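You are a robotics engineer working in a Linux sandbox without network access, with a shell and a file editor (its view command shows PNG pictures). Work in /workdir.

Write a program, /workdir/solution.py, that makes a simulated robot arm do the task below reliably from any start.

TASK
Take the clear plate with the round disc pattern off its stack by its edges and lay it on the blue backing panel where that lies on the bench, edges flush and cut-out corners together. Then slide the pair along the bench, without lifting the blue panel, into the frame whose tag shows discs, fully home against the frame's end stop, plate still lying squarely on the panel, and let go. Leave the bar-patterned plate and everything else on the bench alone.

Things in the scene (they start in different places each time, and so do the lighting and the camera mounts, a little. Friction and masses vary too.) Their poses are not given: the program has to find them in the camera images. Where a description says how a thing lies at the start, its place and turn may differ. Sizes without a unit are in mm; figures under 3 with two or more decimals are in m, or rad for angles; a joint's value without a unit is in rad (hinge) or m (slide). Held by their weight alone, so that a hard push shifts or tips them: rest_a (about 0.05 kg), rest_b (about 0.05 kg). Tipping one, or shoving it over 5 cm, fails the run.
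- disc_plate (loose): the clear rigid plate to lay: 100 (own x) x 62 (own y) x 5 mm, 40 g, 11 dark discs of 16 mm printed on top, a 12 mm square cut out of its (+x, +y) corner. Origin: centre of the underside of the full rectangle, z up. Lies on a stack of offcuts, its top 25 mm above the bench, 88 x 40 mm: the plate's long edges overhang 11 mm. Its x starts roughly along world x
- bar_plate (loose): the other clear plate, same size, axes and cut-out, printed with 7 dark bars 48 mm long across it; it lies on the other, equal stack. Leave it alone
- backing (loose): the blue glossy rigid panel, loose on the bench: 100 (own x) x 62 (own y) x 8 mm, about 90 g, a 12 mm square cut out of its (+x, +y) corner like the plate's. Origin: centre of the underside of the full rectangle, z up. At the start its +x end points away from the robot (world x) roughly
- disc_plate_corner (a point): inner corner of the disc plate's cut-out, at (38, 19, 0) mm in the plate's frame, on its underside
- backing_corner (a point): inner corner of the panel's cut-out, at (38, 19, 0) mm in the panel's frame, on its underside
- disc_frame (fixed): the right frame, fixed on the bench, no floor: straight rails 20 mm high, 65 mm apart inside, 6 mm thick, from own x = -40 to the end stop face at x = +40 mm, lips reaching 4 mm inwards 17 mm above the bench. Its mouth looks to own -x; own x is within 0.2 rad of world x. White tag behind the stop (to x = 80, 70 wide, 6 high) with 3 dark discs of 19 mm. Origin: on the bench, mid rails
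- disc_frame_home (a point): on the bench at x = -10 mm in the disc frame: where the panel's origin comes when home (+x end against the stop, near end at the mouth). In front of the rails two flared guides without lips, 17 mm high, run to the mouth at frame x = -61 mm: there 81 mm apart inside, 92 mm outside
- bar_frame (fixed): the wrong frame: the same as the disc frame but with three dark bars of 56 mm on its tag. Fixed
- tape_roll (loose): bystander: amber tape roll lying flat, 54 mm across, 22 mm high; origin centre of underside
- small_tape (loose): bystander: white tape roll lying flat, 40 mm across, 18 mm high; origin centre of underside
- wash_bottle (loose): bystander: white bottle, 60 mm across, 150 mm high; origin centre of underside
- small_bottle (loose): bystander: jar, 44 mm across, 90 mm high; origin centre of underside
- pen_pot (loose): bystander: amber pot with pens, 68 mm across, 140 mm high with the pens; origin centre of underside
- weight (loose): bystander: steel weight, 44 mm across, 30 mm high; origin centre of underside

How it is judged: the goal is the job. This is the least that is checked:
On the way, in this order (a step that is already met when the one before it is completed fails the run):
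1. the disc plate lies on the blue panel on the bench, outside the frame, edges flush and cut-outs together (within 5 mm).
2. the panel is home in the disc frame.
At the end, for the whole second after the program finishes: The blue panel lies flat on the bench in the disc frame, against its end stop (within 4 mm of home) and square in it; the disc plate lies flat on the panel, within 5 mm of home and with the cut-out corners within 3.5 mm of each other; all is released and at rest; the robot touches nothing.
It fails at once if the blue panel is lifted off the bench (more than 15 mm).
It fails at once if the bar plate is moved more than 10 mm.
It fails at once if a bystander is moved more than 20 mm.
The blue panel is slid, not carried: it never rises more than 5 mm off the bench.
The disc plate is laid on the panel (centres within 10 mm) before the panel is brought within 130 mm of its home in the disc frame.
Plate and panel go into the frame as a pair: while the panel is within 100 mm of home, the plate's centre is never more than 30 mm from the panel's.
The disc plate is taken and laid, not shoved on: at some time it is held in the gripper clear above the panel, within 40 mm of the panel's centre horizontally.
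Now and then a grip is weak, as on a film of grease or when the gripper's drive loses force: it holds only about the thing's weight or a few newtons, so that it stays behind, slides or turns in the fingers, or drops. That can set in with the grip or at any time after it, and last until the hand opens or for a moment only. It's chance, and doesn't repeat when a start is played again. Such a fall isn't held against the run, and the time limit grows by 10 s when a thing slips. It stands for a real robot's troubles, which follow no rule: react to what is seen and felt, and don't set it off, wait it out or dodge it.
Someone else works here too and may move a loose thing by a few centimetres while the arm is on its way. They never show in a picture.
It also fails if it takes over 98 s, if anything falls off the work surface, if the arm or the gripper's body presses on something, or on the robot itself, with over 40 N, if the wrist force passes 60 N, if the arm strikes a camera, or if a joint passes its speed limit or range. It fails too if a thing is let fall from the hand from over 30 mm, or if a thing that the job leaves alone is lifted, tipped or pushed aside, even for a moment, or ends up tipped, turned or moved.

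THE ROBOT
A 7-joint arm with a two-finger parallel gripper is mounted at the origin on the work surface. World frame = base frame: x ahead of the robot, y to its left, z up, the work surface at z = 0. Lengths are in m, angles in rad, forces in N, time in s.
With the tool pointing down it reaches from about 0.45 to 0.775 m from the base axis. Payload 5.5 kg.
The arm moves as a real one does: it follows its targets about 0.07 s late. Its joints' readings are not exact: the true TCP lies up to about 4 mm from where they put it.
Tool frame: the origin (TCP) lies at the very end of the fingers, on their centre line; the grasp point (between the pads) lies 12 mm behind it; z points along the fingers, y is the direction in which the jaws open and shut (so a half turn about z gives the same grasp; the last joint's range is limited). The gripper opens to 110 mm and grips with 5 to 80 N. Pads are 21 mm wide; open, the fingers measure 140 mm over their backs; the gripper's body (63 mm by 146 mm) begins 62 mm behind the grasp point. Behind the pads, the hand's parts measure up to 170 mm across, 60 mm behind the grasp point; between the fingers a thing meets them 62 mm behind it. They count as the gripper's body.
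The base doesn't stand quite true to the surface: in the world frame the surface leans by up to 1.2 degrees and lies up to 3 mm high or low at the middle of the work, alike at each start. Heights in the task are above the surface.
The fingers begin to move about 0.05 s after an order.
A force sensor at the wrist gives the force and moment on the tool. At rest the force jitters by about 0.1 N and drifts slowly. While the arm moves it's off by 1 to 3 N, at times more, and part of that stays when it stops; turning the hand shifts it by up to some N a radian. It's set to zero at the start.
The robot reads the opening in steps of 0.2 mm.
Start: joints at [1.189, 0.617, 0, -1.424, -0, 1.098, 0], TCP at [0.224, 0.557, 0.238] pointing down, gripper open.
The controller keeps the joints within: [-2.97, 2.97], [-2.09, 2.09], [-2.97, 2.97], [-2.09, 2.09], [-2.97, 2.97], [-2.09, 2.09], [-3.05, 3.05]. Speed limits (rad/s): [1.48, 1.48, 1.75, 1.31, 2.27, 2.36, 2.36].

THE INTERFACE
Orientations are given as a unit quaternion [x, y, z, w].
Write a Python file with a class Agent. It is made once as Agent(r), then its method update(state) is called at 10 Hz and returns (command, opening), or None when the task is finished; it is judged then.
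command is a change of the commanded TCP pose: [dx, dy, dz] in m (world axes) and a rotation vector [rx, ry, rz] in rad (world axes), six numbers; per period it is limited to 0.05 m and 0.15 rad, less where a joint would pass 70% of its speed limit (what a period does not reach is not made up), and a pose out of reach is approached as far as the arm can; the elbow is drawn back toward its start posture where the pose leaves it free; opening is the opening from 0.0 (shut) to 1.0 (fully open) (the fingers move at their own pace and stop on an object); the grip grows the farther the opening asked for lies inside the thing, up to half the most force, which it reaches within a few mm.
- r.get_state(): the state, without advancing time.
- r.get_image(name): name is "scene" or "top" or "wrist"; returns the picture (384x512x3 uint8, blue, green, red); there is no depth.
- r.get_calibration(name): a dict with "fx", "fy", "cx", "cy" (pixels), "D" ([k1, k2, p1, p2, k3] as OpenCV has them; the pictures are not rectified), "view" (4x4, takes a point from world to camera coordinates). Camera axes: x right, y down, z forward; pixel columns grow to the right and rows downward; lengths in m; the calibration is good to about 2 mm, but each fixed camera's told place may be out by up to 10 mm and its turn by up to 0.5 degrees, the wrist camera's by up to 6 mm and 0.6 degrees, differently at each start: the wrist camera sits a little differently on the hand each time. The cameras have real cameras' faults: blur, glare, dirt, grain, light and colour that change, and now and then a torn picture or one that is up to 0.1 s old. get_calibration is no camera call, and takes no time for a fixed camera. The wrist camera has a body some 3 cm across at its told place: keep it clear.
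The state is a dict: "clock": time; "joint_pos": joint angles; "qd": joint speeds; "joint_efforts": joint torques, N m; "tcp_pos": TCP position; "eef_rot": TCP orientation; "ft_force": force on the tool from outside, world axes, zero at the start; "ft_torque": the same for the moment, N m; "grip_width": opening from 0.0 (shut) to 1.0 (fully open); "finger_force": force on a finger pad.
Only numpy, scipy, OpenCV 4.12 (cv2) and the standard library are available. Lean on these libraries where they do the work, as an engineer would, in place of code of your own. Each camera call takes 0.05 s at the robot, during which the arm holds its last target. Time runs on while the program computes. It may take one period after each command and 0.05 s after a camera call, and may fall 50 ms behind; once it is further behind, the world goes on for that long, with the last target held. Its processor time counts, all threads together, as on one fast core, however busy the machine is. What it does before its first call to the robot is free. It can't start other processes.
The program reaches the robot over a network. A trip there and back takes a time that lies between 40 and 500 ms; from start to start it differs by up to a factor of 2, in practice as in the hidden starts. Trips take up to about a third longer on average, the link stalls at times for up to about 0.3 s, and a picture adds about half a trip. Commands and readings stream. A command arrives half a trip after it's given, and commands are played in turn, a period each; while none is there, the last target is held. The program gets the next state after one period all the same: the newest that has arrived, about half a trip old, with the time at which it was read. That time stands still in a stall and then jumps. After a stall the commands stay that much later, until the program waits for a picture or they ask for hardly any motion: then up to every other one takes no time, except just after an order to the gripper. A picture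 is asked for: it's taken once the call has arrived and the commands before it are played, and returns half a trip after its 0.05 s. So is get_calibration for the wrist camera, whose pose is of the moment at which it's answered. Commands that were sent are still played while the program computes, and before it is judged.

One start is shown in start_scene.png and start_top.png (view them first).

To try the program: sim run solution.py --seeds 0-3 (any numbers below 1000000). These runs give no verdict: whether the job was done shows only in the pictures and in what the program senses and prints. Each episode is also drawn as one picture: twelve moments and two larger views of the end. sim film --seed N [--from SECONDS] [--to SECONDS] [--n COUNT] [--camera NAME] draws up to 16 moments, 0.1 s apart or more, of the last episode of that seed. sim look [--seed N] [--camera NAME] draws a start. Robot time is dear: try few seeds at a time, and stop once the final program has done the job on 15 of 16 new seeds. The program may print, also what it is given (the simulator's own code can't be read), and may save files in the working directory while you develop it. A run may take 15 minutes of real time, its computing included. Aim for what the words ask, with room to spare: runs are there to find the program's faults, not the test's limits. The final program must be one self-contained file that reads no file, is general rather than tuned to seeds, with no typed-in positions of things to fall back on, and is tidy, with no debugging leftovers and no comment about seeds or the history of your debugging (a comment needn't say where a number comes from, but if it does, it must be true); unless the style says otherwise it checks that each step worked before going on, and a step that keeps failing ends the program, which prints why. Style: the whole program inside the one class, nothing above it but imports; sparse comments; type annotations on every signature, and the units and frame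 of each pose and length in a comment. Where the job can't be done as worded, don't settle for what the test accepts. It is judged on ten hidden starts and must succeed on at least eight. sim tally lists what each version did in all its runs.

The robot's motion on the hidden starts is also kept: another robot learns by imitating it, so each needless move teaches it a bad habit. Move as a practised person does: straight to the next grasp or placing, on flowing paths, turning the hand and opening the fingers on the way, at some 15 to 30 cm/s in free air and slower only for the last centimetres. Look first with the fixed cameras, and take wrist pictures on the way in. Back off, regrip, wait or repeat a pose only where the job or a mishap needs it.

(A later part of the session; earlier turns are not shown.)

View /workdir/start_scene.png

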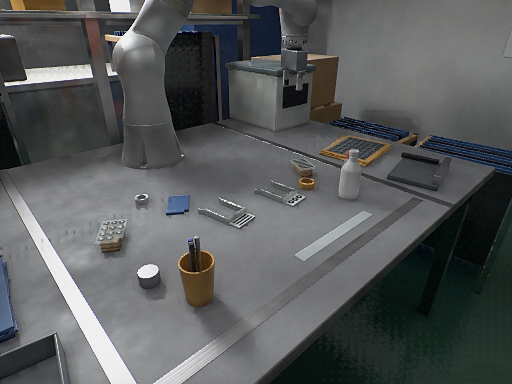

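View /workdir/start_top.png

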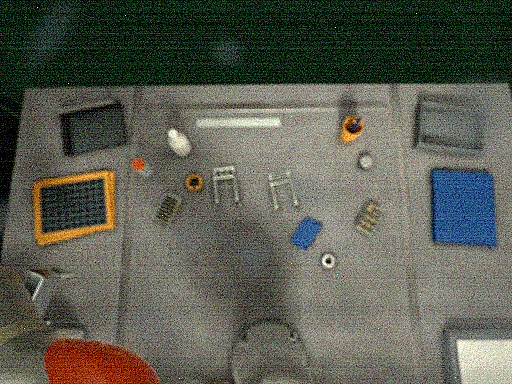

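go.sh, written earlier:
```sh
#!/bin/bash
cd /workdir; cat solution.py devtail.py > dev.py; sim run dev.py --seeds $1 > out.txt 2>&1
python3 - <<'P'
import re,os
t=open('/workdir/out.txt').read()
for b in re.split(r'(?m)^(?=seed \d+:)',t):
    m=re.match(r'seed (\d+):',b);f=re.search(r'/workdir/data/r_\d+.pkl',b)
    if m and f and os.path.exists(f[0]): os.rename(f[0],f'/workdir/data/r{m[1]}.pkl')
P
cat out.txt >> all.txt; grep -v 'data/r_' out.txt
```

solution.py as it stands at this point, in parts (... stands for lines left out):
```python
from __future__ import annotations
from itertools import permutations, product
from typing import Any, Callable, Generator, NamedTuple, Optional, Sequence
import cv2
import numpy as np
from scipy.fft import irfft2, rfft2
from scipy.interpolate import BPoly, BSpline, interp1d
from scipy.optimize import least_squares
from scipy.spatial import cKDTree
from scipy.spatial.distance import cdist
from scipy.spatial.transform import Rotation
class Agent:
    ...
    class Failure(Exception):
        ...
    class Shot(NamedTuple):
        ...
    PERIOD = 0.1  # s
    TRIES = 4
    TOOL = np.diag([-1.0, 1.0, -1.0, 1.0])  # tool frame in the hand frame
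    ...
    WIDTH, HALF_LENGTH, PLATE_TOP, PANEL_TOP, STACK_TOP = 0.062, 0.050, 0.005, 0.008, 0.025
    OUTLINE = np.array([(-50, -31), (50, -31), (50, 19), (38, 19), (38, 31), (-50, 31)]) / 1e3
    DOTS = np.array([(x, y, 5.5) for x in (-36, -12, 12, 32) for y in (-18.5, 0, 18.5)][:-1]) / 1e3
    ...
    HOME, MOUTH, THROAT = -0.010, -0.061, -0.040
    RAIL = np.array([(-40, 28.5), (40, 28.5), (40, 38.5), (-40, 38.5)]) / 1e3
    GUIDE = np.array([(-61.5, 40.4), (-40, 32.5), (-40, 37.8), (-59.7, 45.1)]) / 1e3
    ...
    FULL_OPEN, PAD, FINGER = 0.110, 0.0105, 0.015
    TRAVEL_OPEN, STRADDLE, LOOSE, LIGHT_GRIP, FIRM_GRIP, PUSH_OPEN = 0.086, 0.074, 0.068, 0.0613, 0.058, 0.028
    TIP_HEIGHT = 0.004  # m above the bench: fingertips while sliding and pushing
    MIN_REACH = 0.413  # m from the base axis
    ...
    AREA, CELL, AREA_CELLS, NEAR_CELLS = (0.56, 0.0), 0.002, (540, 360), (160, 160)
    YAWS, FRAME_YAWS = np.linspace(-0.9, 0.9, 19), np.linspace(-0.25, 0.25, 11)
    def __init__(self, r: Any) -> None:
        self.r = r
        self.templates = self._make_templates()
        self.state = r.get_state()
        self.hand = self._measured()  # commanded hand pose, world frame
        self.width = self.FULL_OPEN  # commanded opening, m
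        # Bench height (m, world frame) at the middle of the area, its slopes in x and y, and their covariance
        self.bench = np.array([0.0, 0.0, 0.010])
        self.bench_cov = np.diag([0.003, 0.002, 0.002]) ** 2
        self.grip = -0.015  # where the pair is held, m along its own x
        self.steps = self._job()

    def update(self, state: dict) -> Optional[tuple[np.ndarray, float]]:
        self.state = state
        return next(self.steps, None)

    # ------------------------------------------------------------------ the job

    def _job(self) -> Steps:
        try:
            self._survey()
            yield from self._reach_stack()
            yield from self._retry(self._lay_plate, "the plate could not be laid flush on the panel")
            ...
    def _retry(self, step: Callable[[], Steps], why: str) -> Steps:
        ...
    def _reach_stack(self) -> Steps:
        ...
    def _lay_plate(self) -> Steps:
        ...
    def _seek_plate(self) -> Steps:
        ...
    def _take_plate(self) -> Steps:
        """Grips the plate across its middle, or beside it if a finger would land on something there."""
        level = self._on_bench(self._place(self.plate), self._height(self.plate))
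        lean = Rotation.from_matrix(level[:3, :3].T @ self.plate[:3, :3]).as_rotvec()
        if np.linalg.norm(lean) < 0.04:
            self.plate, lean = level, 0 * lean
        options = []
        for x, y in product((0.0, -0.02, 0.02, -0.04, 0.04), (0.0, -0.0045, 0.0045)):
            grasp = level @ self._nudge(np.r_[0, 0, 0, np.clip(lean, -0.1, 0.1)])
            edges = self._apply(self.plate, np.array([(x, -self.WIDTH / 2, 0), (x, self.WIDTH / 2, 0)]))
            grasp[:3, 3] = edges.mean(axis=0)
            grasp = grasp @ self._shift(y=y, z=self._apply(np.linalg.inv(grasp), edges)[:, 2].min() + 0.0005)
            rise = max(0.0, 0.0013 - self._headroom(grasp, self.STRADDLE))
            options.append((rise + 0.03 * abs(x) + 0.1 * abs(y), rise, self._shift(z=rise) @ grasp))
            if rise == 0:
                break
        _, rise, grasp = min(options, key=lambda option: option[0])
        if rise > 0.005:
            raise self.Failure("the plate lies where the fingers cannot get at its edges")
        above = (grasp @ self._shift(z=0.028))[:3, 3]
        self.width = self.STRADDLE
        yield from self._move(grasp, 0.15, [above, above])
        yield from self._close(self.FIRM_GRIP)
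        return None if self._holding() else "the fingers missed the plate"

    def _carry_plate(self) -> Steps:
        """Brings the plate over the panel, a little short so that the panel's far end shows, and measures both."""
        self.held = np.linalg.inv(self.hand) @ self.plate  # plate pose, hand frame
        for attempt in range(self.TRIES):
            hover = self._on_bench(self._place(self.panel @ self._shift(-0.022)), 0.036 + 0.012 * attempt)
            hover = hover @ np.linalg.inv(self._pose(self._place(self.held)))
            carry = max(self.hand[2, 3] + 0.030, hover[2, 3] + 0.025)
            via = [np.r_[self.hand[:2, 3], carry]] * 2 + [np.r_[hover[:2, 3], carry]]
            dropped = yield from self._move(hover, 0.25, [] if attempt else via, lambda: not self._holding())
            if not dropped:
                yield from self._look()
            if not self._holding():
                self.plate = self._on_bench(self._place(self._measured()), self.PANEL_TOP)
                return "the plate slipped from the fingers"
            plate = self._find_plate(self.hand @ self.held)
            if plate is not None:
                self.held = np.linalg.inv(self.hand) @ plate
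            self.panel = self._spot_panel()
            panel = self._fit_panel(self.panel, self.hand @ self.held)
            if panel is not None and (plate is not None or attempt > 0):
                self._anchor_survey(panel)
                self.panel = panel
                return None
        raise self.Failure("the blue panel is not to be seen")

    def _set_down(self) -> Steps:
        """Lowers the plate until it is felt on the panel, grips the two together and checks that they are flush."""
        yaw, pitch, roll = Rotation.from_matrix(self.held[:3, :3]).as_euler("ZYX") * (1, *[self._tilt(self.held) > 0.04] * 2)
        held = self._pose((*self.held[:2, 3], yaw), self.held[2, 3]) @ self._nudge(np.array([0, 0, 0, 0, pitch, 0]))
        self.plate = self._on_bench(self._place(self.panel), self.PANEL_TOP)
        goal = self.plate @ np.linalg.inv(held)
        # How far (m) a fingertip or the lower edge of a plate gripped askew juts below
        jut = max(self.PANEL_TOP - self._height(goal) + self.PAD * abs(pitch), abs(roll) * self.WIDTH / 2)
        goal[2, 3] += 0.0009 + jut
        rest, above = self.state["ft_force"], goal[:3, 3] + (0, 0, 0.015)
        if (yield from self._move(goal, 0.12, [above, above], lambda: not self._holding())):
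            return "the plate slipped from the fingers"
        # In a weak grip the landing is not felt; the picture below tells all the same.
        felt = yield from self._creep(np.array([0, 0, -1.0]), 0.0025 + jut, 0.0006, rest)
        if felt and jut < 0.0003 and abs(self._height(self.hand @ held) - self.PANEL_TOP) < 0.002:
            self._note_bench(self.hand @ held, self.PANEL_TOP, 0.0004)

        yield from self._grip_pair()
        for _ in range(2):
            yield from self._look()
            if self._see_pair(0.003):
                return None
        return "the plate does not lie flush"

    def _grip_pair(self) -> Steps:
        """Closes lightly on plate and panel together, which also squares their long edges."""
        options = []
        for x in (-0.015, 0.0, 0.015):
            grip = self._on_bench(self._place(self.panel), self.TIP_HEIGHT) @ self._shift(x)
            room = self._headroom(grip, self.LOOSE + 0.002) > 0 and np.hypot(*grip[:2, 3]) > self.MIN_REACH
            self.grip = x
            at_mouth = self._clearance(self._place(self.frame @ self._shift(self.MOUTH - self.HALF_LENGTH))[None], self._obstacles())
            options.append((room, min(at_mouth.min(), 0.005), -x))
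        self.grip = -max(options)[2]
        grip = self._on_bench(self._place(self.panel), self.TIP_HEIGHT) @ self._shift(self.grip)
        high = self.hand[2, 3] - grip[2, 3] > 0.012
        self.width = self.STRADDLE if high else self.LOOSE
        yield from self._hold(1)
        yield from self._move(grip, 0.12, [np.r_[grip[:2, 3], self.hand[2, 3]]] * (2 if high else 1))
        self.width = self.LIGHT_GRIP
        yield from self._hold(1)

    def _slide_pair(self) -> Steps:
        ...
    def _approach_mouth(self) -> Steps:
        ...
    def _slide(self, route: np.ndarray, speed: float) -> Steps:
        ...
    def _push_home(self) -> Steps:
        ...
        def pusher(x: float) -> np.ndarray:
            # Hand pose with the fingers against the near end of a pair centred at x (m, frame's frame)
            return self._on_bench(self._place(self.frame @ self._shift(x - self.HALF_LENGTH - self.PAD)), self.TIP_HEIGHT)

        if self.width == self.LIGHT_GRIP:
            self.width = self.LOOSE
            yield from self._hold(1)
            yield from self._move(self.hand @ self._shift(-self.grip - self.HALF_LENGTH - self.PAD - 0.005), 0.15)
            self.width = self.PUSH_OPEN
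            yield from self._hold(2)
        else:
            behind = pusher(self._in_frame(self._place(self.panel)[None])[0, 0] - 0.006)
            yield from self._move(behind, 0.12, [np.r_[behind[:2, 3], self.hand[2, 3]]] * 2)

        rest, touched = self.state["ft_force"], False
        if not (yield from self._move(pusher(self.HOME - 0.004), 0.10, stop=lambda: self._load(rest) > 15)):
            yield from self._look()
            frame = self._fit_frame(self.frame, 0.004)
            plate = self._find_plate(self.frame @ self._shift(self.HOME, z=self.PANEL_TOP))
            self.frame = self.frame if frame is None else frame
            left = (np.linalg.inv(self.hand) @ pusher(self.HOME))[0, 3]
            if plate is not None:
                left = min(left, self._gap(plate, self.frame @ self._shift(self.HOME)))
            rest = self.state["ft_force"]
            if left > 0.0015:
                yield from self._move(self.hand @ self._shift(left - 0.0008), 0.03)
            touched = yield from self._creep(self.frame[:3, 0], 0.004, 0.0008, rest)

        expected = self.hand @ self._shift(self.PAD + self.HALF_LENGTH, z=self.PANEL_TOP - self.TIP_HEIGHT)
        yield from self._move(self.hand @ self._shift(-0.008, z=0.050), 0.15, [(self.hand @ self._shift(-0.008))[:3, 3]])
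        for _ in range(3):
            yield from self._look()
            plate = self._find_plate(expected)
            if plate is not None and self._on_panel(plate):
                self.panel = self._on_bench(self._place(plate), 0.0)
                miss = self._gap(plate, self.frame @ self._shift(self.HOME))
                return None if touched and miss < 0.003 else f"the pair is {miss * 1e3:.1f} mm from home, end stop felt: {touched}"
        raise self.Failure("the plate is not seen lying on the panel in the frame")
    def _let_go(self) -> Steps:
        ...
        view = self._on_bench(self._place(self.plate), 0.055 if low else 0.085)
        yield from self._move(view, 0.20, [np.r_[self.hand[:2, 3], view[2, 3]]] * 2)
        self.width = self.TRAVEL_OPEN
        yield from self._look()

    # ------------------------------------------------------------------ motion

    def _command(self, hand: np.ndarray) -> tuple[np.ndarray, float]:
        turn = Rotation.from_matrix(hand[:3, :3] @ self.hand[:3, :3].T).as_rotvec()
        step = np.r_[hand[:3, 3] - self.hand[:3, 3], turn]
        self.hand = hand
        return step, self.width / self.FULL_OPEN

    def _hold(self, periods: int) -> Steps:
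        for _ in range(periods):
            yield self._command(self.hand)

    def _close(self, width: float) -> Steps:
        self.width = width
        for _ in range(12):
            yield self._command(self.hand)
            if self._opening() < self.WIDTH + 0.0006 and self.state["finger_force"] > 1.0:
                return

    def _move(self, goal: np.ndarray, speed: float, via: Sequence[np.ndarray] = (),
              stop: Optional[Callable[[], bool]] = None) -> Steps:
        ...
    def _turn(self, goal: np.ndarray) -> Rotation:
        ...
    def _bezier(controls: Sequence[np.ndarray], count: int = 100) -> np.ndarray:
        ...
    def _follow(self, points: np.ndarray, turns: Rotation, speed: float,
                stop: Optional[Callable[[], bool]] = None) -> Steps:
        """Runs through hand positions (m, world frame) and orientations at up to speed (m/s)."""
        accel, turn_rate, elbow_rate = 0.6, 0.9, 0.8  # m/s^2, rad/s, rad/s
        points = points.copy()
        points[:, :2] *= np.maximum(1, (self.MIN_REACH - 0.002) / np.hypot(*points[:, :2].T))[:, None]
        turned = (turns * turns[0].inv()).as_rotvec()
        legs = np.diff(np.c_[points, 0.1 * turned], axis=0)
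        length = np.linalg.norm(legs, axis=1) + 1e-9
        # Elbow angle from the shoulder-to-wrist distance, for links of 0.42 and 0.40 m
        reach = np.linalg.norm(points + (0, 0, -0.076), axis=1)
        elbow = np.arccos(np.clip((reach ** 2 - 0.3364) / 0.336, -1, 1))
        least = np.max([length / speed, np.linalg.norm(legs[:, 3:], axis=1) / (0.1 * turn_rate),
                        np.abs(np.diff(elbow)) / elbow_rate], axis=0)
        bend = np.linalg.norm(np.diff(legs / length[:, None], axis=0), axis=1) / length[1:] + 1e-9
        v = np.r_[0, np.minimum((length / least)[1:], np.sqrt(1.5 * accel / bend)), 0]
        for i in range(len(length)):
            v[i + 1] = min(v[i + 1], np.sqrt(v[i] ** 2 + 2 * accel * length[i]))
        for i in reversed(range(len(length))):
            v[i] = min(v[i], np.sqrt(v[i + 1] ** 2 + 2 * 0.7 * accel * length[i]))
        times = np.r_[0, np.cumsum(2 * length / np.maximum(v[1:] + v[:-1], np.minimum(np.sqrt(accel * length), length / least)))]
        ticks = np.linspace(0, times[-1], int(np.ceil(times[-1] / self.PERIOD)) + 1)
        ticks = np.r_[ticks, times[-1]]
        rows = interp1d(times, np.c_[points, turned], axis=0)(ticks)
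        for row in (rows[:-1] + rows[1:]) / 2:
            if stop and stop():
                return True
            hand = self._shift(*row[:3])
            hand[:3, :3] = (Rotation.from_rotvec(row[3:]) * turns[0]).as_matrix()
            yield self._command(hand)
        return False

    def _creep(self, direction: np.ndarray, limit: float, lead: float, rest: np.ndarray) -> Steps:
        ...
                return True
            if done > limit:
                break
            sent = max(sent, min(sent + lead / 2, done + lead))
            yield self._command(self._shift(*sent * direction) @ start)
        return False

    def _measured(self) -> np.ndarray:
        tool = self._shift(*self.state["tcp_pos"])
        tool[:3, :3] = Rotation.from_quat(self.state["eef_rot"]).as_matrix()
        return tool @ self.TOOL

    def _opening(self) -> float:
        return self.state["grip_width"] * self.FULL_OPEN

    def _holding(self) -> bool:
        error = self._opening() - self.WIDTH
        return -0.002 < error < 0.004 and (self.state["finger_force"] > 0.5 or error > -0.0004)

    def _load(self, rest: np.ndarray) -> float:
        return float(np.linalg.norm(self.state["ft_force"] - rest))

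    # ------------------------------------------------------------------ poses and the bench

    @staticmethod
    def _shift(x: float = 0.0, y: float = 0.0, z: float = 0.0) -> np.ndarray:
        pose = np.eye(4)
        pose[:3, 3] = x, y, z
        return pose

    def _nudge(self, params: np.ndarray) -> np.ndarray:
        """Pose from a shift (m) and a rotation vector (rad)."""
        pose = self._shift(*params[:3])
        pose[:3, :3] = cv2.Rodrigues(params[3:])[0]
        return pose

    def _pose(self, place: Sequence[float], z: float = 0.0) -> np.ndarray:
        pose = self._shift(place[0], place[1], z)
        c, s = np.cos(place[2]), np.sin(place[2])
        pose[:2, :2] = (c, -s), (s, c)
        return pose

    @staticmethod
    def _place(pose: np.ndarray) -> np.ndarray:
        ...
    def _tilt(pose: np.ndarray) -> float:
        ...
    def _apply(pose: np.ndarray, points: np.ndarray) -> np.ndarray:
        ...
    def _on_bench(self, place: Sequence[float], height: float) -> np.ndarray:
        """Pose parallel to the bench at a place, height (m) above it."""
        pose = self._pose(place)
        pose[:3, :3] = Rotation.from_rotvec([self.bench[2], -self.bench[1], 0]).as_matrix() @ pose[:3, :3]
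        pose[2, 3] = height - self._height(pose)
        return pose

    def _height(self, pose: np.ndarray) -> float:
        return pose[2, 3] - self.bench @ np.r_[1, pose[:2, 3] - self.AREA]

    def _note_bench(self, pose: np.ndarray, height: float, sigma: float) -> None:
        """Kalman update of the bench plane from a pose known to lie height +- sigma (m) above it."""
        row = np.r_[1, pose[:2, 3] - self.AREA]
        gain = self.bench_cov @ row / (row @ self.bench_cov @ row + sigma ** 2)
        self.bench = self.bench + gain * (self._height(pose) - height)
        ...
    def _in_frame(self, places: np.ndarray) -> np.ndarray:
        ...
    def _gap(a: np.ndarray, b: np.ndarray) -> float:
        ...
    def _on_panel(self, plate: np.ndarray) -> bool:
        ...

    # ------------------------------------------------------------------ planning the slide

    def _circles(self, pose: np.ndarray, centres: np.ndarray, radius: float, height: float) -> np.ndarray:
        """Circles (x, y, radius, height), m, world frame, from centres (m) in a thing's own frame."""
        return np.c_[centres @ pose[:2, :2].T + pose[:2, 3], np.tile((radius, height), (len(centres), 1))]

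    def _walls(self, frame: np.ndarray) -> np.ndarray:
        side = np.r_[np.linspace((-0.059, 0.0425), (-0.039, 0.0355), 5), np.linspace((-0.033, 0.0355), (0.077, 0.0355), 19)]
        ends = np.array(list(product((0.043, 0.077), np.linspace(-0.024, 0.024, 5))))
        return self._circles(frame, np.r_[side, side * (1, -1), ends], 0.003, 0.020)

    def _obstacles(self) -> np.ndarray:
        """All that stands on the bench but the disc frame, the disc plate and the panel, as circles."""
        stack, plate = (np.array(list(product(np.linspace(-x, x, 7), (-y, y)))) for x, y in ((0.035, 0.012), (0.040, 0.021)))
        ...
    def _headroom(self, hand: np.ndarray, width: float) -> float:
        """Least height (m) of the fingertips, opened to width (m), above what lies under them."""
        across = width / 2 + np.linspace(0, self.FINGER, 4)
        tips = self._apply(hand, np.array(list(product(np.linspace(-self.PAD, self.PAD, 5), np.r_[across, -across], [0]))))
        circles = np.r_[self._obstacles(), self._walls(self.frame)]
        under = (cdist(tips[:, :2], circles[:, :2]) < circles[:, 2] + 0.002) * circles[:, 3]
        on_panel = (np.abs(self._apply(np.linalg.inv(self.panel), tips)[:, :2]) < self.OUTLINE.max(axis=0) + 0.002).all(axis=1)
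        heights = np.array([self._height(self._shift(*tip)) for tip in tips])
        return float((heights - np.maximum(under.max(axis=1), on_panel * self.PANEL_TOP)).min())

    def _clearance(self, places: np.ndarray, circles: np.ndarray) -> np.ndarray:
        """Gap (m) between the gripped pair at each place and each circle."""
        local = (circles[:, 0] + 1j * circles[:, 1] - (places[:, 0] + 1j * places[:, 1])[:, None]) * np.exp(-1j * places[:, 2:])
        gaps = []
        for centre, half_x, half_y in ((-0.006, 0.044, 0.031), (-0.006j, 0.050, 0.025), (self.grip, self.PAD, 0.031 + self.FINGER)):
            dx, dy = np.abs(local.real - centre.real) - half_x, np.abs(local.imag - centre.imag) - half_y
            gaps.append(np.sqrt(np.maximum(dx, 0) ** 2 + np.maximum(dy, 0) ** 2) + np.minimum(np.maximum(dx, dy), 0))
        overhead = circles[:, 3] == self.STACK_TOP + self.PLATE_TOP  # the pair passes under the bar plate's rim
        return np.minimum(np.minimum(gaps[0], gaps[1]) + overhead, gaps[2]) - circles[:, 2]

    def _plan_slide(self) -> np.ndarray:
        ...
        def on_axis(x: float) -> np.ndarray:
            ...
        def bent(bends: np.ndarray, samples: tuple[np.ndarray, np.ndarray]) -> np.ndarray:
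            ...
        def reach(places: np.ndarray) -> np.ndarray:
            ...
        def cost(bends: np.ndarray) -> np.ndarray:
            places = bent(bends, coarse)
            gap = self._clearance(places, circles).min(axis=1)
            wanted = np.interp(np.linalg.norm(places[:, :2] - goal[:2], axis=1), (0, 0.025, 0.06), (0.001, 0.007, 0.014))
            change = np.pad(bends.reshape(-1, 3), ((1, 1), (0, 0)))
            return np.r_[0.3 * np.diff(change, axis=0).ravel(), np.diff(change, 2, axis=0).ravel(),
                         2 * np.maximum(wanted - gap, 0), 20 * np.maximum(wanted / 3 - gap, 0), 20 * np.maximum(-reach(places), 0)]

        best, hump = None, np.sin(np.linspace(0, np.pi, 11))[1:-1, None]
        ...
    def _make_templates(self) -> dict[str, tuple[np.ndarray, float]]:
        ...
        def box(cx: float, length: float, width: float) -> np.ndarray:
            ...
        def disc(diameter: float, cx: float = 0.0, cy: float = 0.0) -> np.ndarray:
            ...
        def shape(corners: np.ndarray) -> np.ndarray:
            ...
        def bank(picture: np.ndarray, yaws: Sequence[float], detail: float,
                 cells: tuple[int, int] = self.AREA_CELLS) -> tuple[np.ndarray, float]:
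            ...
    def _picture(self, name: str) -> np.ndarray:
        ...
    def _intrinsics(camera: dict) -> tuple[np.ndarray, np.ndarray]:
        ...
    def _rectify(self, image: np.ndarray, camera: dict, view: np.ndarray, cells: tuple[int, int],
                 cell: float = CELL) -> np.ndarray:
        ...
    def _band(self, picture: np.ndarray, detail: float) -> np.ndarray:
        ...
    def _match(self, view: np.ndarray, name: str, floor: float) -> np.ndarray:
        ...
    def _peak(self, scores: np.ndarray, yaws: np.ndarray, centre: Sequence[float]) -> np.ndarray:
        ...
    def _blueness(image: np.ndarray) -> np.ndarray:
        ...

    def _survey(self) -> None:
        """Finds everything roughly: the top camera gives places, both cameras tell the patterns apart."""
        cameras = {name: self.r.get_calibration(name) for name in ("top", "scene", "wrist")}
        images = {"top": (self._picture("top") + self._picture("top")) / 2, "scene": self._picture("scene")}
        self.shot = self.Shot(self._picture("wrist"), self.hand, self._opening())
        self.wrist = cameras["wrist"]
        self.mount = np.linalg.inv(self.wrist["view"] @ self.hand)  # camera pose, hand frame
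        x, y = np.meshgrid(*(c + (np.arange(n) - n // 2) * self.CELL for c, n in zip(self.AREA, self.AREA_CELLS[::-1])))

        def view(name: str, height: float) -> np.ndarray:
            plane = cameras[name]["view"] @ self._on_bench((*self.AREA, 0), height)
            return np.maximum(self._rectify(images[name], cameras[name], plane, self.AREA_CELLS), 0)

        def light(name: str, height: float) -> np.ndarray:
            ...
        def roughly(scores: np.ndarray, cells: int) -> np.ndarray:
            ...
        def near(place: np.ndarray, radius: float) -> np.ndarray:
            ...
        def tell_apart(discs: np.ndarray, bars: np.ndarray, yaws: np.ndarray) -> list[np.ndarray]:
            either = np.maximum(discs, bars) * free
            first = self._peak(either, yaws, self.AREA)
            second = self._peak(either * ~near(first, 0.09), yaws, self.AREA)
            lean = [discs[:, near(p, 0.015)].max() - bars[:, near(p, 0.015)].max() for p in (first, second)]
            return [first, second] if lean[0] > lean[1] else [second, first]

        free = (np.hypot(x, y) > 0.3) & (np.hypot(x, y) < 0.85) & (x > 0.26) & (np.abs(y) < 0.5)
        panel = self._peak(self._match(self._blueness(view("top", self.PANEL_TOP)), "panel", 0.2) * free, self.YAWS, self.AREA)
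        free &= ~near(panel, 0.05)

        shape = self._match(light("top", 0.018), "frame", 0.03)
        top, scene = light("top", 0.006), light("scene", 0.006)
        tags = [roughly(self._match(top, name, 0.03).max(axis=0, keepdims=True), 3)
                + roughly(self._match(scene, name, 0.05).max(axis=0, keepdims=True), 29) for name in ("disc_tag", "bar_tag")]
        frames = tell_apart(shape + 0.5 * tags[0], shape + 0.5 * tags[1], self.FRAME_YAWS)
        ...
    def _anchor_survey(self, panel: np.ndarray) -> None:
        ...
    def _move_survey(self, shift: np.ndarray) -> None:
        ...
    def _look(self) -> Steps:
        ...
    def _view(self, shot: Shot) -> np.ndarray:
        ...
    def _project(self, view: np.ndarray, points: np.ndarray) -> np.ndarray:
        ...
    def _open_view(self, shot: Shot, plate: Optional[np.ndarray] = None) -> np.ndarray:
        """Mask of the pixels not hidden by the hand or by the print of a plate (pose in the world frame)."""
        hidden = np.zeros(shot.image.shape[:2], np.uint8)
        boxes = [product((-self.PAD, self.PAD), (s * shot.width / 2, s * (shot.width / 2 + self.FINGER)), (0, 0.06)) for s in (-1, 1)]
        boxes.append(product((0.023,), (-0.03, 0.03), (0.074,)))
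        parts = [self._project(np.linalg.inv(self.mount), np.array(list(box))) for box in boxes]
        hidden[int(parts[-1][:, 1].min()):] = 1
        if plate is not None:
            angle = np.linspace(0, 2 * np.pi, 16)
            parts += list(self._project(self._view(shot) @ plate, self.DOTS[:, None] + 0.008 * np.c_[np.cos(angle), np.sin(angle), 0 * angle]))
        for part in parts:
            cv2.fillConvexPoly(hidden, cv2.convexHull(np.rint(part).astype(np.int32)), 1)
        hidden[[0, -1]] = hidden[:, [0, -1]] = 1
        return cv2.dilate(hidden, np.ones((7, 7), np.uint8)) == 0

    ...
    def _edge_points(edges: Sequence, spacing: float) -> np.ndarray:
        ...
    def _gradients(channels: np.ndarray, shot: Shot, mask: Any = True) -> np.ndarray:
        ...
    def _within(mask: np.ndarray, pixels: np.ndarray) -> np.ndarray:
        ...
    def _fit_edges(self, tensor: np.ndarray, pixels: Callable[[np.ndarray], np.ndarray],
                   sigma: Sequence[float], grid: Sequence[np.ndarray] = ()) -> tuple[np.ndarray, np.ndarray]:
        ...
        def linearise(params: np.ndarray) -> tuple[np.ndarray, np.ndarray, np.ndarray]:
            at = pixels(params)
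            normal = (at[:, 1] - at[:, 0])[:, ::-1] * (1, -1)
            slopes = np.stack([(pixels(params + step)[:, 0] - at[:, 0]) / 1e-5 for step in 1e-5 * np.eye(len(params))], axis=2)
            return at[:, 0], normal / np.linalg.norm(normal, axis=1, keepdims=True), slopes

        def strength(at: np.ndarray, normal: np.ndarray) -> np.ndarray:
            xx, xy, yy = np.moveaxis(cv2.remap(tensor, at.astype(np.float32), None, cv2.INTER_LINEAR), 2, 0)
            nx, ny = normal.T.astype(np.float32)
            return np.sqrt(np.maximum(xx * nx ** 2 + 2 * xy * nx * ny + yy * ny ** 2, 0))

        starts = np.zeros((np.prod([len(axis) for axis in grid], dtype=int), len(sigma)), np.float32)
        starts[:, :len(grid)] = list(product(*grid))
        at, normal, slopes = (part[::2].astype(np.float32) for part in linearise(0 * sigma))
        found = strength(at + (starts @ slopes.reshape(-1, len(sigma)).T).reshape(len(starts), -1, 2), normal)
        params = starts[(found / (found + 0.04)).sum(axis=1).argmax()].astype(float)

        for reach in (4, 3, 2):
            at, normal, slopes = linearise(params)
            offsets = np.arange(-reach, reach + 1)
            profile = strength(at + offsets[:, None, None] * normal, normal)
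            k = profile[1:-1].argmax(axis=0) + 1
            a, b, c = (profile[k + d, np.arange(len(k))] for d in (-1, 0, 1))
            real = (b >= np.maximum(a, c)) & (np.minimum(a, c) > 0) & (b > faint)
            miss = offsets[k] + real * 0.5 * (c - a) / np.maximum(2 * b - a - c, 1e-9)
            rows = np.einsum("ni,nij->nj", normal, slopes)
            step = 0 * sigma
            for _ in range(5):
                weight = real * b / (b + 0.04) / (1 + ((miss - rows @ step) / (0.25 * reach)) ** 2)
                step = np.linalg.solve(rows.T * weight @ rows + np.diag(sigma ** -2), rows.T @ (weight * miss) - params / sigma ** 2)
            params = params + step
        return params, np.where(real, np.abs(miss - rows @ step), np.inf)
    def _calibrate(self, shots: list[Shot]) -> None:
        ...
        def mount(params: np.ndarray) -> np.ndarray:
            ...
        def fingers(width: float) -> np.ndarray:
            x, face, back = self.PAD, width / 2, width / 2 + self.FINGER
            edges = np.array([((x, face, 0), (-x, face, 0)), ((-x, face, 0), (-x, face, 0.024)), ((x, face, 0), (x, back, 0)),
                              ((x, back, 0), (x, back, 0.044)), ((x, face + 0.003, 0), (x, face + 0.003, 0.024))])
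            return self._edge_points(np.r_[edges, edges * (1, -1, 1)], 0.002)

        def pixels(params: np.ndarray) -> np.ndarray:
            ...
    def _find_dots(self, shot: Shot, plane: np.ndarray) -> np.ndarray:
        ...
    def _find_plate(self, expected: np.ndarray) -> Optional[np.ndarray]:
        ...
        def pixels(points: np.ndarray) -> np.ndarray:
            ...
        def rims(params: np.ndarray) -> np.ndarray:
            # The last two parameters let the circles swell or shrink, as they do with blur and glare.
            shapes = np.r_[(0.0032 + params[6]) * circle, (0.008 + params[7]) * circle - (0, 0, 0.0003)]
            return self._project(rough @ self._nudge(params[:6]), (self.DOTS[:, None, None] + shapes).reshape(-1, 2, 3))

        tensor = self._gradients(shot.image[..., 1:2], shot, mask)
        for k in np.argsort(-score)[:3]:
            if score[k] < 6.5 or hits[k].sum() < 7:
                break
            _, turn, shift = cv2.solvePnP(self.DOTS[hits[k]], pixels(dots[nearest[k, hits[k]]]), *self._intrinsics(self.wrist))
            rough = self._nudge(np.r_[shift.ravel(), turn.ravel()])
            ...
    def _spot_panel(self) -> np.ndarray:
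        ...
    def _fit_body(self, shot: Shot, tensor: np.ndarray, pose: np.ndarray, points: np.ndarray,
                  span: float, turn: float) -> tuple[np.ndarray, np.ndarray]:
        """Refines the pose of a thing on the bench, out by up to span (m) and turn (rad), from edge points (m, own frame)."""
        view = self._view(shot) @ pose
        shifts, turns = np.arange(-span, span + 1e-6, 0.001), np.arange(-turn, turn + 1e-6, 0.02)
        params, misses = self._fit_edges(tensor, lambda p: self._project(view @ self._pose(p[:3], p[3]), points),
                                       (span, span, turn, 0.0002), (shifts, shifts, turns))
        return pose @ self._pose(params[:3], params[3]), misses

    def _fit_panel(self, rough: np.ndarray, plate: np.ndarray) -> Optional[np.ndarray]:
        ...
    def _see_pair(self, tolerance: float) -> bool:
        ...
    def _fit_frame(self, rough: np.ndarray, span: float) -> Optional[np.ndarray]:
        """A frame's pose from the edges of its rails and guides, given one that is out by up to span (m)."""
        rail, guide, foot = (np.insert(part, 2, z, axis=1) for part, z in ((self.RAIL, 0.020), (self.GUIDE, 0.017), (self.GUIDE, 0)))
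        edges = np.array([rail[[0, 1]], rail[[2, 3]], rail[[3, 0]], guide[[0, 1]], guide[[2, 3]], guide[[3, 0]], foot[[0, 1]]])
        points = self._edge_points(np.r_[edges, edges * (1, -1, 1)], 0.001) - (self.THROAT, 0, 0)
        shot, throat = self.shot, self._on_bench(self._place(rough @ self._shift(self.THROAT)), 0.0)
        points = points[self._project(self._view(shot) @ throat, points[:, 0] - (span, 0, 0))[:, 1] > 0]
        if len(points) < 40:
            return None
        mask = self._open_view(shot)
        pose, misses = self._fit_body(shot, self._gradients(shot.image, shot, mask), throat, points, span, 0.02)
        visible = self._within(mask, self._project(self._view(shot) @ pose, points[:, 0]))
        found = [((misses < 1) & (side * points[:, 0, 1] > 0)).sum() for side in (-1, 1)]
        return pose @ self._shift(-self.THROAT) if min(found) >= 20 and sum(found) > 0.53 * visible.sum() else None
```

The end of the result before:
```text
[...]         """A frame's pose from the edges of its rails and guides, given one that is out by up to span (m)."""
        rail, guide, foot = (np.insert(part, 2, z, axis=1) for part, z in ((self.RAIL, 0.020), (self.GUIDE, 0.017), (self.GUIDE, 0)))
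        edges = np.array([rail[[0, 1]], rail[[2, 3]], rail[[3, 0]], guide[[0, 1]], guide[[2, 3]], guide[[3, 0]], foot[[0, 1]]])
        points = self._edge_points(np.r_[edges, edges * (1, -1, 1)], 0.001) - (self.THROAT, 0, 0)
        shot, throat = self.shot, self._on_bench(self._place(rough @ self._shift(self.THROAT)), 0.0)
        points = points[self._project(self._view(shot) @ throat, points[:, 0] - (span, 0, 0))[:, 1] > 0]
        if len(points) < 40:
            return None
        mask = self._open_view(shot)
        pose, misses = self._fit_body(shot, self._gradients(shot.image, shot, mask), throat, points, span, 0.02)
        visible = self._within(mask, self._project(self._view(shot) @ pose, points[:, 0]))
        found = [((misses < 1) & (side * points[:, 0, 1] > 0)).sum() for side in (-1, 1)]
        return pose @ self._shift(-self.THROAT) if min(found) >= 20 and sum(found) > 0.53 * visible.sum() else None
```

```bash
cd /workdir && sed -n 745,795p solution.py; cat ed.py; awk 'length>125{print FILENAME": "FNR": "length}' solution.py; cat go.sh; sim tally | tail -30
```

```text
            free &= ~near(place, 0.045)

        self.others = np.array(circles)  # circles (x, y, radius, height), m, world frame
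        self.stacks = [self._on_bench(place, self.STACK_TOP) for place in stacks]
        self.frame, self.bar_frame = (self._on_bench(place, 0.0) for place in frames)
        self.plate = self.stacks[0]
        self.panel = self.panel_spot = self._on_bench(panel, 0.0)
        self.survey_shift = np.zeros(2)  # m, world frame

    def _anchor_survey(self, panel: np.ndarray) -> None:
        """Ties the survey to the panel's measured pose, unless the panel has been moved since."""
        miss = panel[:2, 3] - self.panel_spot[:2, 3]
        # A large miss that merely undoes the shift taken at the plate means that it was the plate that was moved.
        undoes = np.linalg.norm(self.survey_shift + miss) + 0.010 < np.linalg.norm(self.survey_shift) < 0.025
        if np.linalg.norm(miss) < 0.012 or undoes:
            self._move_survey(miss)

    def _move_survey(self, shift: np.ndarray) -> None:
        """Moves what the top camera saw by shift (m, world frame), to take out that camera's error."""
        self.survey_shift = self.survey_shift + shift
        self.others[:, :2] += shift
        self.frame, self.bar_frame, self.panel_spot, self.stacks[1] = (
            self._shift(*shift) @ pose for pose in (self.frame, self.bar_frame, self.panel_spot, self.stacks[1]))

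    # ------------------------------------------------------------------ wrist camera

    def _look(self) -> Steps:
        """Takes a wrist picture once the arm has come to rest."""
        yield from self._hold(1)
        image = self._picture("wrist")
        self.state = self.r.get_state()
        if np.abs(self.state["qd"]).max() < 0.01 and 0.001 < np.linalg.norm((self._measured() - self.hand)[:3, 3]) < 0.02:
            self.hand = self._measured()  # a command was not reached, and is not made up
        self.shot = self.Shot(image, self.hand, max(self._opening(), self.width))

    def _view(self, shot: Shot) -> np.ndarray:
        return np.linalg.inv(shot.hand @ self.mount)

    def _project(self, view: np.ndarray, points: np.ndarray) -> np.ndarray:
        """Pixels of points (m) in the frame that view takes to the wrist camera."""
        seen = self._apply(view, points.reshape(-1, 3))
        pixels = cv2.projectPoints(seen, np.zeros(3), np.zeros(3), *self._intrinsics(self.wrist))[0]
        return pixels.reshape(*points.shape[:-1], 2)

    def _open_view(self, shot: Shot, plate: Optional[np.ndarray] = None) -> np.ndarray:
        """Mask of the pixels not hidden by the hand or by the print of a plate (pose in the world frame)."""
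        hidden = np.zeros(shot.image.shape[:2], np.uint8)
        boxes = [product((-self.PAD, self.PAD), (s * shot.width / 2, s * (shot.width / 2 + self.FINGER)), (0, 0.06)) for s in (-1, 1)]
        boxes.append(product((0.023,), (-0.03, 0.03), (0.074,)))
        parts = [self._project(np.linalg.inv(self.mount), np.array(list(box))) for box in boxes]
        hidden[int(parts[-1][:, 1].min()):] = 1
import re
def rep(*pairs,f='/workdir/solution.py'):
    t=open(f).read()
    for a,b in zip(pairs[::2],pairs[1::2]):
        assert t.count(a)==1,(t.count(a),a); t=t.replace(a,b)
    open(f,'w').write(t)
def method(name,src,f='/workdir/solution.py'):
    t=open(f).read()
    m=re.search(r'(?ms)^    def '+name+r'\(.*?(?=^    def |^    @|^    # -----|\Z)',t); assert m,name
    open(f,'w').write(t[:m.start()]+(src.strip('\n')+'\n\n' if src else '')+t[m.end():])
solution.py: 233: 133
solution.py: 328: 131
solution.py: 397: 129
solution.py: 527: 127
solution.py: 533: 128
solution.py: 535: 132
solution.py: 578: 131
solution.py: 716: 127
solution.py: 792: 134
solution.py: 798: 143
solution.py: 838: 127
solution.py: 864: 133
solution.py: 877: 126
solution.py: 940: 127
solution.py: 956: 126
solution.py: 1006: 133
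solution.py: 1007: 127
#!/bin/bash
cd /workdir; cat solution.py devtail.py > dev.py; sim run dev.py --seeds $1 > out.txt 2>&1
python3 - <<'P'
import re,os
t=open('/workdir/out.txt').read()
for b in re.split(r'(?m)^(?=seed \d+:)',t):
    m=re.match(r'seed (\d+):',b);f=re.search(r'/workdir/data/r_\d+.pkl',b)
    if m and f and os.path.exists(f[0]): os.rename(f[0],f'/workdir/data/r{m[1]}.pkl')
P
cat out.txt >> all.txt; grep -v 'data/r_' out.txt
version 1, probe.py: 1 runs, on seeds 0; peak wrist force 0 N, highest fall 0 mm, largest shift of a thing to be left alone 0 mm
version 2, probe.py: 24 runs, on seeds 0-11,13-14,16,19-20,25,28-29,35,37,41,43; peak wrist force 0 N, highest fall 0 mm, largest shift of a thing to be left alone 0 mm
version 3, probe2.py: 1 runs, on seeds 7; peak wrist force 61 N, highest fall 0 mm, largest shift of a thing to be left alone 0 mm
version 4, probe2.py: 1 runs, on seeds 7; peak wrist force 30 N, highest fall 0 mm, largest shift of a thing to be left alone 0 mm
version 5, dev.py: 1 runs, on seeds 7; peak wrist force 6 N, highest fall 0 mm, largest shift of a thing to be left alone 0 mm
version 6, dev.py: 1 runs, on seeds 7; peak wrist force 16 N, highest fall 0 mm, largest shift of a thing to be left alone 0 mm
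version 7, dev.py: 6 runs, on seeds 0-5; peak wrist force 16 N, highest fall 18 mm, largest shift of a thing to be left alone 0 mm
version 8, dev.py: 6 runs, on seeds 2-3,8-9,16,35; peak wrist force 25 N, highest fall 0 mm, largest shift of a thing to be left alone 0 mm
version 9, dev.py: 8 runs, on seeds 10-11,28,43,100-103; peak wrist force 26 N, highest fall 0 mm, largest shift of a thing to be left alone 0 mm
version 10, dev.py: 5 runs, on seeds 0-1,5,7,10; peak wrist force 21 N, highest fall 10 mm, largest shift of a thing to be left alone 15 mm
version 11, dev.py: 4 runs, on seeds 1,7,9,28; peak wrist force 69 N, highest fall 29 mm, largest shift of a thing to be left alone 14 mm
version 12, dev.py: 4 runs, on seeds 1-2,7,28; peak wrist force 16 N, highest fall 10 mm, largest shift of a thing to be left alone 1 mm
The program as it stands hasn't run.
```

```bash
cd /workdir && cp solution.py sol_before_tidy.py && cat > tidy.py <<'EOF'
from ed import rep
rep(
'''        self.grip = -0.015  # where the pair is held, m along its own x
''','''        self.grip = -0.015  # where the pair is held, m along its own x
        self.shot: Agent.Shot  # newest wrist picture
        self.wrist: dict  # the wrist camera's calibration
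        self.mount: np.ndarray  # its pose, hand frame
        self.held: np.ndarray  # pose of the gripped plate, hand frame
        self.plate: np.ndarray  # disc plate's pose, world frame
        self.panel: np.ndarray  # panel's pose, world frame
        self.panel_spot: np.ndarray  # panel's pose as surveyed, world frame
        self.frame: np.ndarray  # disc frame's pose, world frame
        self.bar_frame: np.ndarray  # bar frame's pose, world frame
        self.stacks: list[np.ndarray]  # poses of the tops of the disc plate's and the bar plate's stacks, world frame
        self.others: np.ndarray  # low bystanders as circles (x, y, radius, height), m, world frame
        self.survey_shift = np.zeros(2)  # correction applied to the survey so far, m, world frame
''',
'''        self.survey_shift = np.zeros(2)  # m, world frame
''','',
'np.array(circles)  # circles (x, y, radius, height), m, world frame','np.array(circles)',
'''self.hand)  # camera pose, hand frame''','''self.hand)''',
'''@ self.plate  # plate pose, hand frame''','''@ self.plate''',
'''        yaw, pitch, roll = Rotation.from_matrix(self.held[:3, :3]).as_euler("ZYX") * (1, *[self._tilt(self.held) > 0.04] * 2)
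''','''        yaw, pitch, roll = Rotation.from_matrix(self.held[:3, :3]).as_euler("ZYX")
        if self._tilt(self.held) <= 0.04:  # rad: too little to tell from the camera's error
            pitch = roll = 0.0
''',
'''            self._note_bench(self.hand @ held, self.PANEL_TOP, 0.0004)''',
'''            self._note_bench(self.hand @ held, self.PANEL_TOP + 0.0003, 0.0004)  # the hand has eased off''',
'''        options = []
        for x in (-0.015, 0.0, 0.015):''','''        options, mouth = [], self._place(self.frame @ self._shift(self.MOUTH - self.HALF_LENGTH))
        for x in (-0.015, 0.0, 0.015):''',
'''self._clearance(self._place(self.frame @ self._shift(self.MOUTH - self.HALF_LENGTH))[None], self._obstacles())''',
'''self._clearance(mouth[None], self._obstacles())''',
'''                return None if touched and miss < 0.003 else f"the pair is {miss * 1e3:.1f} mm from home, end stop felt: {touched}"
''','''                if touched and miss < 0.003:
                    return None
                return f"the pair is {miss * 1e3:.1f} mm from home, end stop felt: {touched}"
''',
'''        times = np.r_[0, np.cumsum(2 * length / np.maximum(v[1:] + v[:-1], np.minimum(np.sqrt(accel * length), length / least)))]
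''','''        slowest = np.minimum(np.sqrt(accel * length), length / least)
        times = np.r_[0, np.cumsum(2 * length / np.maximum(v[1:] + v[:-1], slowest))]
''',
'''        on_panel = (np.abs(self._apply(np.linalg.inv(self.panel), tips)[:, :2]) < self.OUTLINE.max(axis=0) + 0.002).all(axis=1)
''','''        local = self._apply(np.linalg.inv(self.panel), tips)[:, :2]  # m, panel's frame
        on_panel = (np.abs(local) < self.OUTLINE.max(axis=0) + 0.002).all(axis=1)
''',
'''        local = (circles[:, 0] + 1j * circles[:, 1] - (places[:, 0] + 1j * places[:, 1])[:, None]) * np.exp(-1j * places[:, 2:])
        gaps = []
        for centre, half_x, half_y in ((-0.006, 0.044, 0.031), (-0.006j, 0.050, 0.025), (self.grip, self.PAD, 0.031 + self.FINGER)):
''','''        local = (circles[:, :2] @ (1, 1j) - (places[:, :2] @ (1, 1j))[:, None]) * np.exp(-1j * places[:, 2:])
        # Two boxes make the pair and one the fingers: centre (x + iy) and half sizes, m, pair's frame
        boxes = (-0.006, 0.044, 0.031), (-0.006j, 0.050, 0.025), (self.grip, self.PAD, 0.031 + self.FINGER)
        gaps = []
        for centre, half_x, half_y in boxes:
''',
'''                         2 * np.maximum(wanted - gap, 0), 20 * np.maximum(wanted / 3 - gap, 0), 20 * np.maximum(-reach(places), 0)]
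''','''                         2 * np.maximum(wanted - gap, 0), 20 * np.maximum(wanted / 3 - gap, 0),
                         20 * np.maximum(-reach(places), 0)]
''',
'''        panel = self._peak(self._match(self._blueness(view("top", self.PANEL_TOP)), "panel", 0.2) * free, self.YAWS, self.AREA)
''','''        blue = self._match(self._blueness(view("top", self.PANEL_TOP)), "panel", 0.2)
        panel = self._peak(blue * free, self.YAWS, self.AREA)
''',
'''        boxes = [product((-self.PAD, self.PAD), (s * shot.width / 2, s * (shot.width / 2 + self.FINGER)), (0, 0.06)) for s in (-1, 1)]
''','''        # The two fingers and the edge of the gripper's body: m, hand frame
        across = shot.width / 2 + np.array([0, self.FINGER])
        boxes = [product((-self.PAD, self.PAD), side * across, (0, 0.06)) for side in (-1, 1)]
''',
'''            parts += list(self._project(self._view(shot) @ plate, self.DOTS[:, None] + 0.008 * np.c_[np.cos(angle), np.sin(angle), 0 * angle]))
''','''            discs = self.DOTS[:, None] + 0.008 * np.c_[np.cos(angle), np.sin(angle), 0 * angle]
            parts += list(self._project(self._view(shot) @ plate, discs))
''',
'''            slopes = np.stack([(pixels(params + step)[:, 0] - at[:, 0]) / 1e-5 for step in 1e-5 * np.eye(len(params))], axis=2)
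''','''            slopes = np.dstack([pixels(params + step)[:, 0] - at[:, 0] for step in 1e-5 * np.eye(len(params))]) / 1e-5
''',
'''                step = np.linalg.solve(rows.T * weight @ rows + np.diag(sigma ** -2), rows.T @ (weight * miss) - params / sigma ** 2)
''','''                step = np.linalg.solve(rows.T * weight @ rows + np.diag(sigma ** -2),
                                       rows.T @ (weight * miss) - params / sigma ** 2)
''',
'''            edges = np.array([((x, face, 0), (-x, face, 0)), ((-x, face, 0), (-x, face, 0.024)), ((x, face, 0), (x, back, 0)),
                              ((x, back, 0), (x, back, 0.044)), ((x, face + 0.003, 0), (x, face + 0.003, 0.024))])
''','''            edges = np.array([((x, face, 0), (-x, face, 0)), ((-x, face, 0), (-x, face, 0.024)),
                              ((x, face, 0), (x, back, 0)), ((x, back, 0), (x, back, 0.044)),
                              ((x, face + 0.003, 0), (x, face + 0.003, 0.024))])  # m, hand frame
''',
'''            _, turn, shift = cv2.solvePnP(self.DOTS[hits[k]], pixels(dots[nearest[k, hits[k]]]), *self._intrinsics(self.wrist))
''','''            seen = pixels(dots[nearest[k, hits[k]]])
            _, turn, shift = cv2.solvePnP(self.DOTS[hits[k]], seen, *self._intrinsics(self.wrist))
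''',
'''(span, span, turn, 0.0002), (shifts, shifts, turns))''','''  (span, span, turn, 0.0002), (shifts, shifts, turns))''',
'''        rail, guide, foot = (np.insert(part, 2, z, axis=1) for part, z in ((self.RAIL, 0.020), (self.GUIDE, 0.017), (self.GUIDE, 0)))
        edges = np.array([rail[[0, 1]], rail[[2, 3]], rail[[3, 0]], guide[[0, 1]], guide[[2, 3]], guide[[3, 0]], foot[[0, 1]]])
''','''        rail, guide, foot = (np.insert(part, 2, z, axis=1)  # m, frame's frame
                             for part, z in ((self.RAIL, 0.020), (self.GUIDE, 0.017), (self.GUIDE, 0)))
        sides = [(0, 1), (2, 3), (3, 0)]
        edges = np.r_[rail[sides], guide[sides], foot[sides[:1]]]
''',
'''    def _walls(self, frame: np.ndarray) -> np.ndarray:
''','''    def _walls(self, frame: np.ndarray) -> np.ndarray:
        """A frame's guides, rails, stop and tag as circles (m, world frame)."""
''',
'''    def _opening(self) -> float:
''','''    def _opening(self) -> float:
        """Measured opening, m."""
''',
'''    def _measured(self) -> np.ndarray:
''','''    def _measured(self) -> np.ndarray:
        """Measured hand pose, world frame."""
''',
'''    def _load(self, rest: np.ndarray) -> float:
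''','''    def _load(self, rest: np.ndarray) -> float:
        """Wrist force (N) beyond the reading rest (N, world axes)."""
''',
'''    def _height(self, pose: np.ndarray) -> float:
''','''    def _height(self, pose: np.ndarray) -> float:
        """Height (m) above the bench of a pose in the world frame."""
''',
'''z: float = 0.0) -> np.ndarray:
        pose = np.eye(4)''','''z: float = 0.0) -> np.ndarray:
        """Pose that only shifts, by m along the axes of whatever frame it is used in."""
        pose = np.eye(4)''',
'''z: float = 0.0) -> np.ndarray:
        pose = self._shift(place[0]''','''z: float = 0.0) -> np.ndarray:
        """Upright pose from (x, y, yaw) in m and rad and z in m, all in the same frame."""
        pose = self._shift(place[0]''',
'''    def _close(self, width: float) -> Steps:
''','''    def _close(self, width: float) -> Steps:
        """Asks for an opening (m) and waits until the pads press on the plate."""
''',
'''    def _command(self, hand: np.ndarray) -> tuple[np.ndarray, float]:
''','''    def _command(self, hand: np.ndarray) -> tuple[np.ndarray, float]:
        """The command that takes the target to a hand pose (world frame)."""
''',
'''    def _view(self, shot: Shot) -> np.ndarray:
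''','''    def _view(self, shot: Shot) -> np.ndarray:
        """Takes points (m) from the world frame to the wrist camera's at the time of a shot."""
''',
)
EOF
python3 tidy.py && awk 'length>125{print FNR": "length": "$0}' solution.py; grep -n -i -E "dbg|debug|seed" solution.py; python3 -m pyflakes solution.py 2>&1 | head; python3 -c "import ast;ast.parse(open('solution.py').read())"; cat t3.py | head -30; cat off.py | head -40
```

```text
993: 126:         """Refines the pose of a thing on the bench, out by up to span (m) and turn (rad), from edge points (m, own frame)."""
from rp import *
import glob
rng=np.random.default_rng(0)
for f in sorted(glob.glob('data/r[0-9]*.pkl')):
    s=f[6:-4];d,a=load(s);C=[c for c in d['calls'] if c[0]=='_fit_frame']
    if not C: continue
    c=C[0];ref=C[-1][3]
    for k,v in c[2].items(): setattr(a,k,v)
    a.shot=shot(a,d,c[1][0]);o=''
    for dx,dy in((0,0),(-.012,.01),(.012,-.01),(-.026,0),(0,.025),(.03,0)):
        a.dbg=[];r=a._fit_frame(ref@a._shift(dx,dy),.016);o+=' | '+('None' if r is None else '%.1f %.1f %.1f'%tuple(a._place(np.linalg.inv(ref)@r)*[1e3,1e3,57.3]))+' '+' '.join('%d/%d'%x for x in a.dbg)
    print(s,o)
import pickle,numpy as np,cv2,time,sys,glob
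from solution import Agent
from viz import proj
np.set_printoptions(precision=3,suppress=True,linewidth=200)
class Fake:
    def __init__(s,d): s.d=d;s.i={}
    def get_state(s): return s.d['st']
    def get_calibration(s,n): return s.d[n+'c']
    def get_image(s,n):
        if n not in s.d: return np.zeros((384,512,3),np.uint8)
        s.i[n]=s.i.get(n,-1)+1; return s.d[n][s.i[n]%len(s.d[n])]
def draw(a,d):
    from viz import ortho
    I=ortho(d['top'][0],d['topc'],.015,x0=.25,x1=.88,y0=-.5,y1=.5,res=.002).copy()
    px=lambda p:(int(round((.5-p[1])/.002)),int(round((.88-p[0])/.002)))
    for c in a._obstacles(): cv2.circle(I,px(c),max(1,int(c[2]/.002)),(0,0,255),1)
    for c in a._walls(a.frame): cv2.circle(I,px(c),1,(0,255,0),1)
    def out(T,col): cv2.polylines(I,[np.array([px(p) for p in a._apply(T,np.c_[a.OUTLINE,np.zeros(6)])])],True,col,1)
    out(a.plate,(0,255,0));out(a.panel,(0,255,255))
    t=time.process_time()
    try:
        r=a._plan_slide();print(' plan',round(time.process_time()-t,2),'gap',a._clearance(r,a._obstacles()).min().round(4),a._clearance(r,a._walls(a.frame)).min().round(4),end='')
        for p in r[14::15]: out(a._pose(p),(255,255,0))
    except Exception as e: print(e,end='')
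    print()
    return I
if __name__=="__main__":
  cv2.setNumThreads(1);o=[]
  for s in sys.argv[1:]:
    d=pickle.load(open((glob.glob(f'data/s{s}.pkl')+[f'data/r{s}.pkl'])[0],'rb'));a=Agent(Fake(d));t=time.process_time();a._survey();print(s,round(time.process_time()-t,2),*[np.round(np.r_[x],2) for x in getattr(a,'dbg',[])],np.hypot(*a.frame[:2,3]).round(3),np.hypot(*a.panel[:2,3]).round(3),end='')
    o.append(draw(a,d));cv2.putText(o[-1],s,(5,20),0,.7,(255,255,255),2)
  while len(o)%4:o.append(0*o[0])
  cv2.imwrite('o0.png',np.vstack([np.hstack(o[i:i+4]) for i in range(0,len(o),4)]))
```

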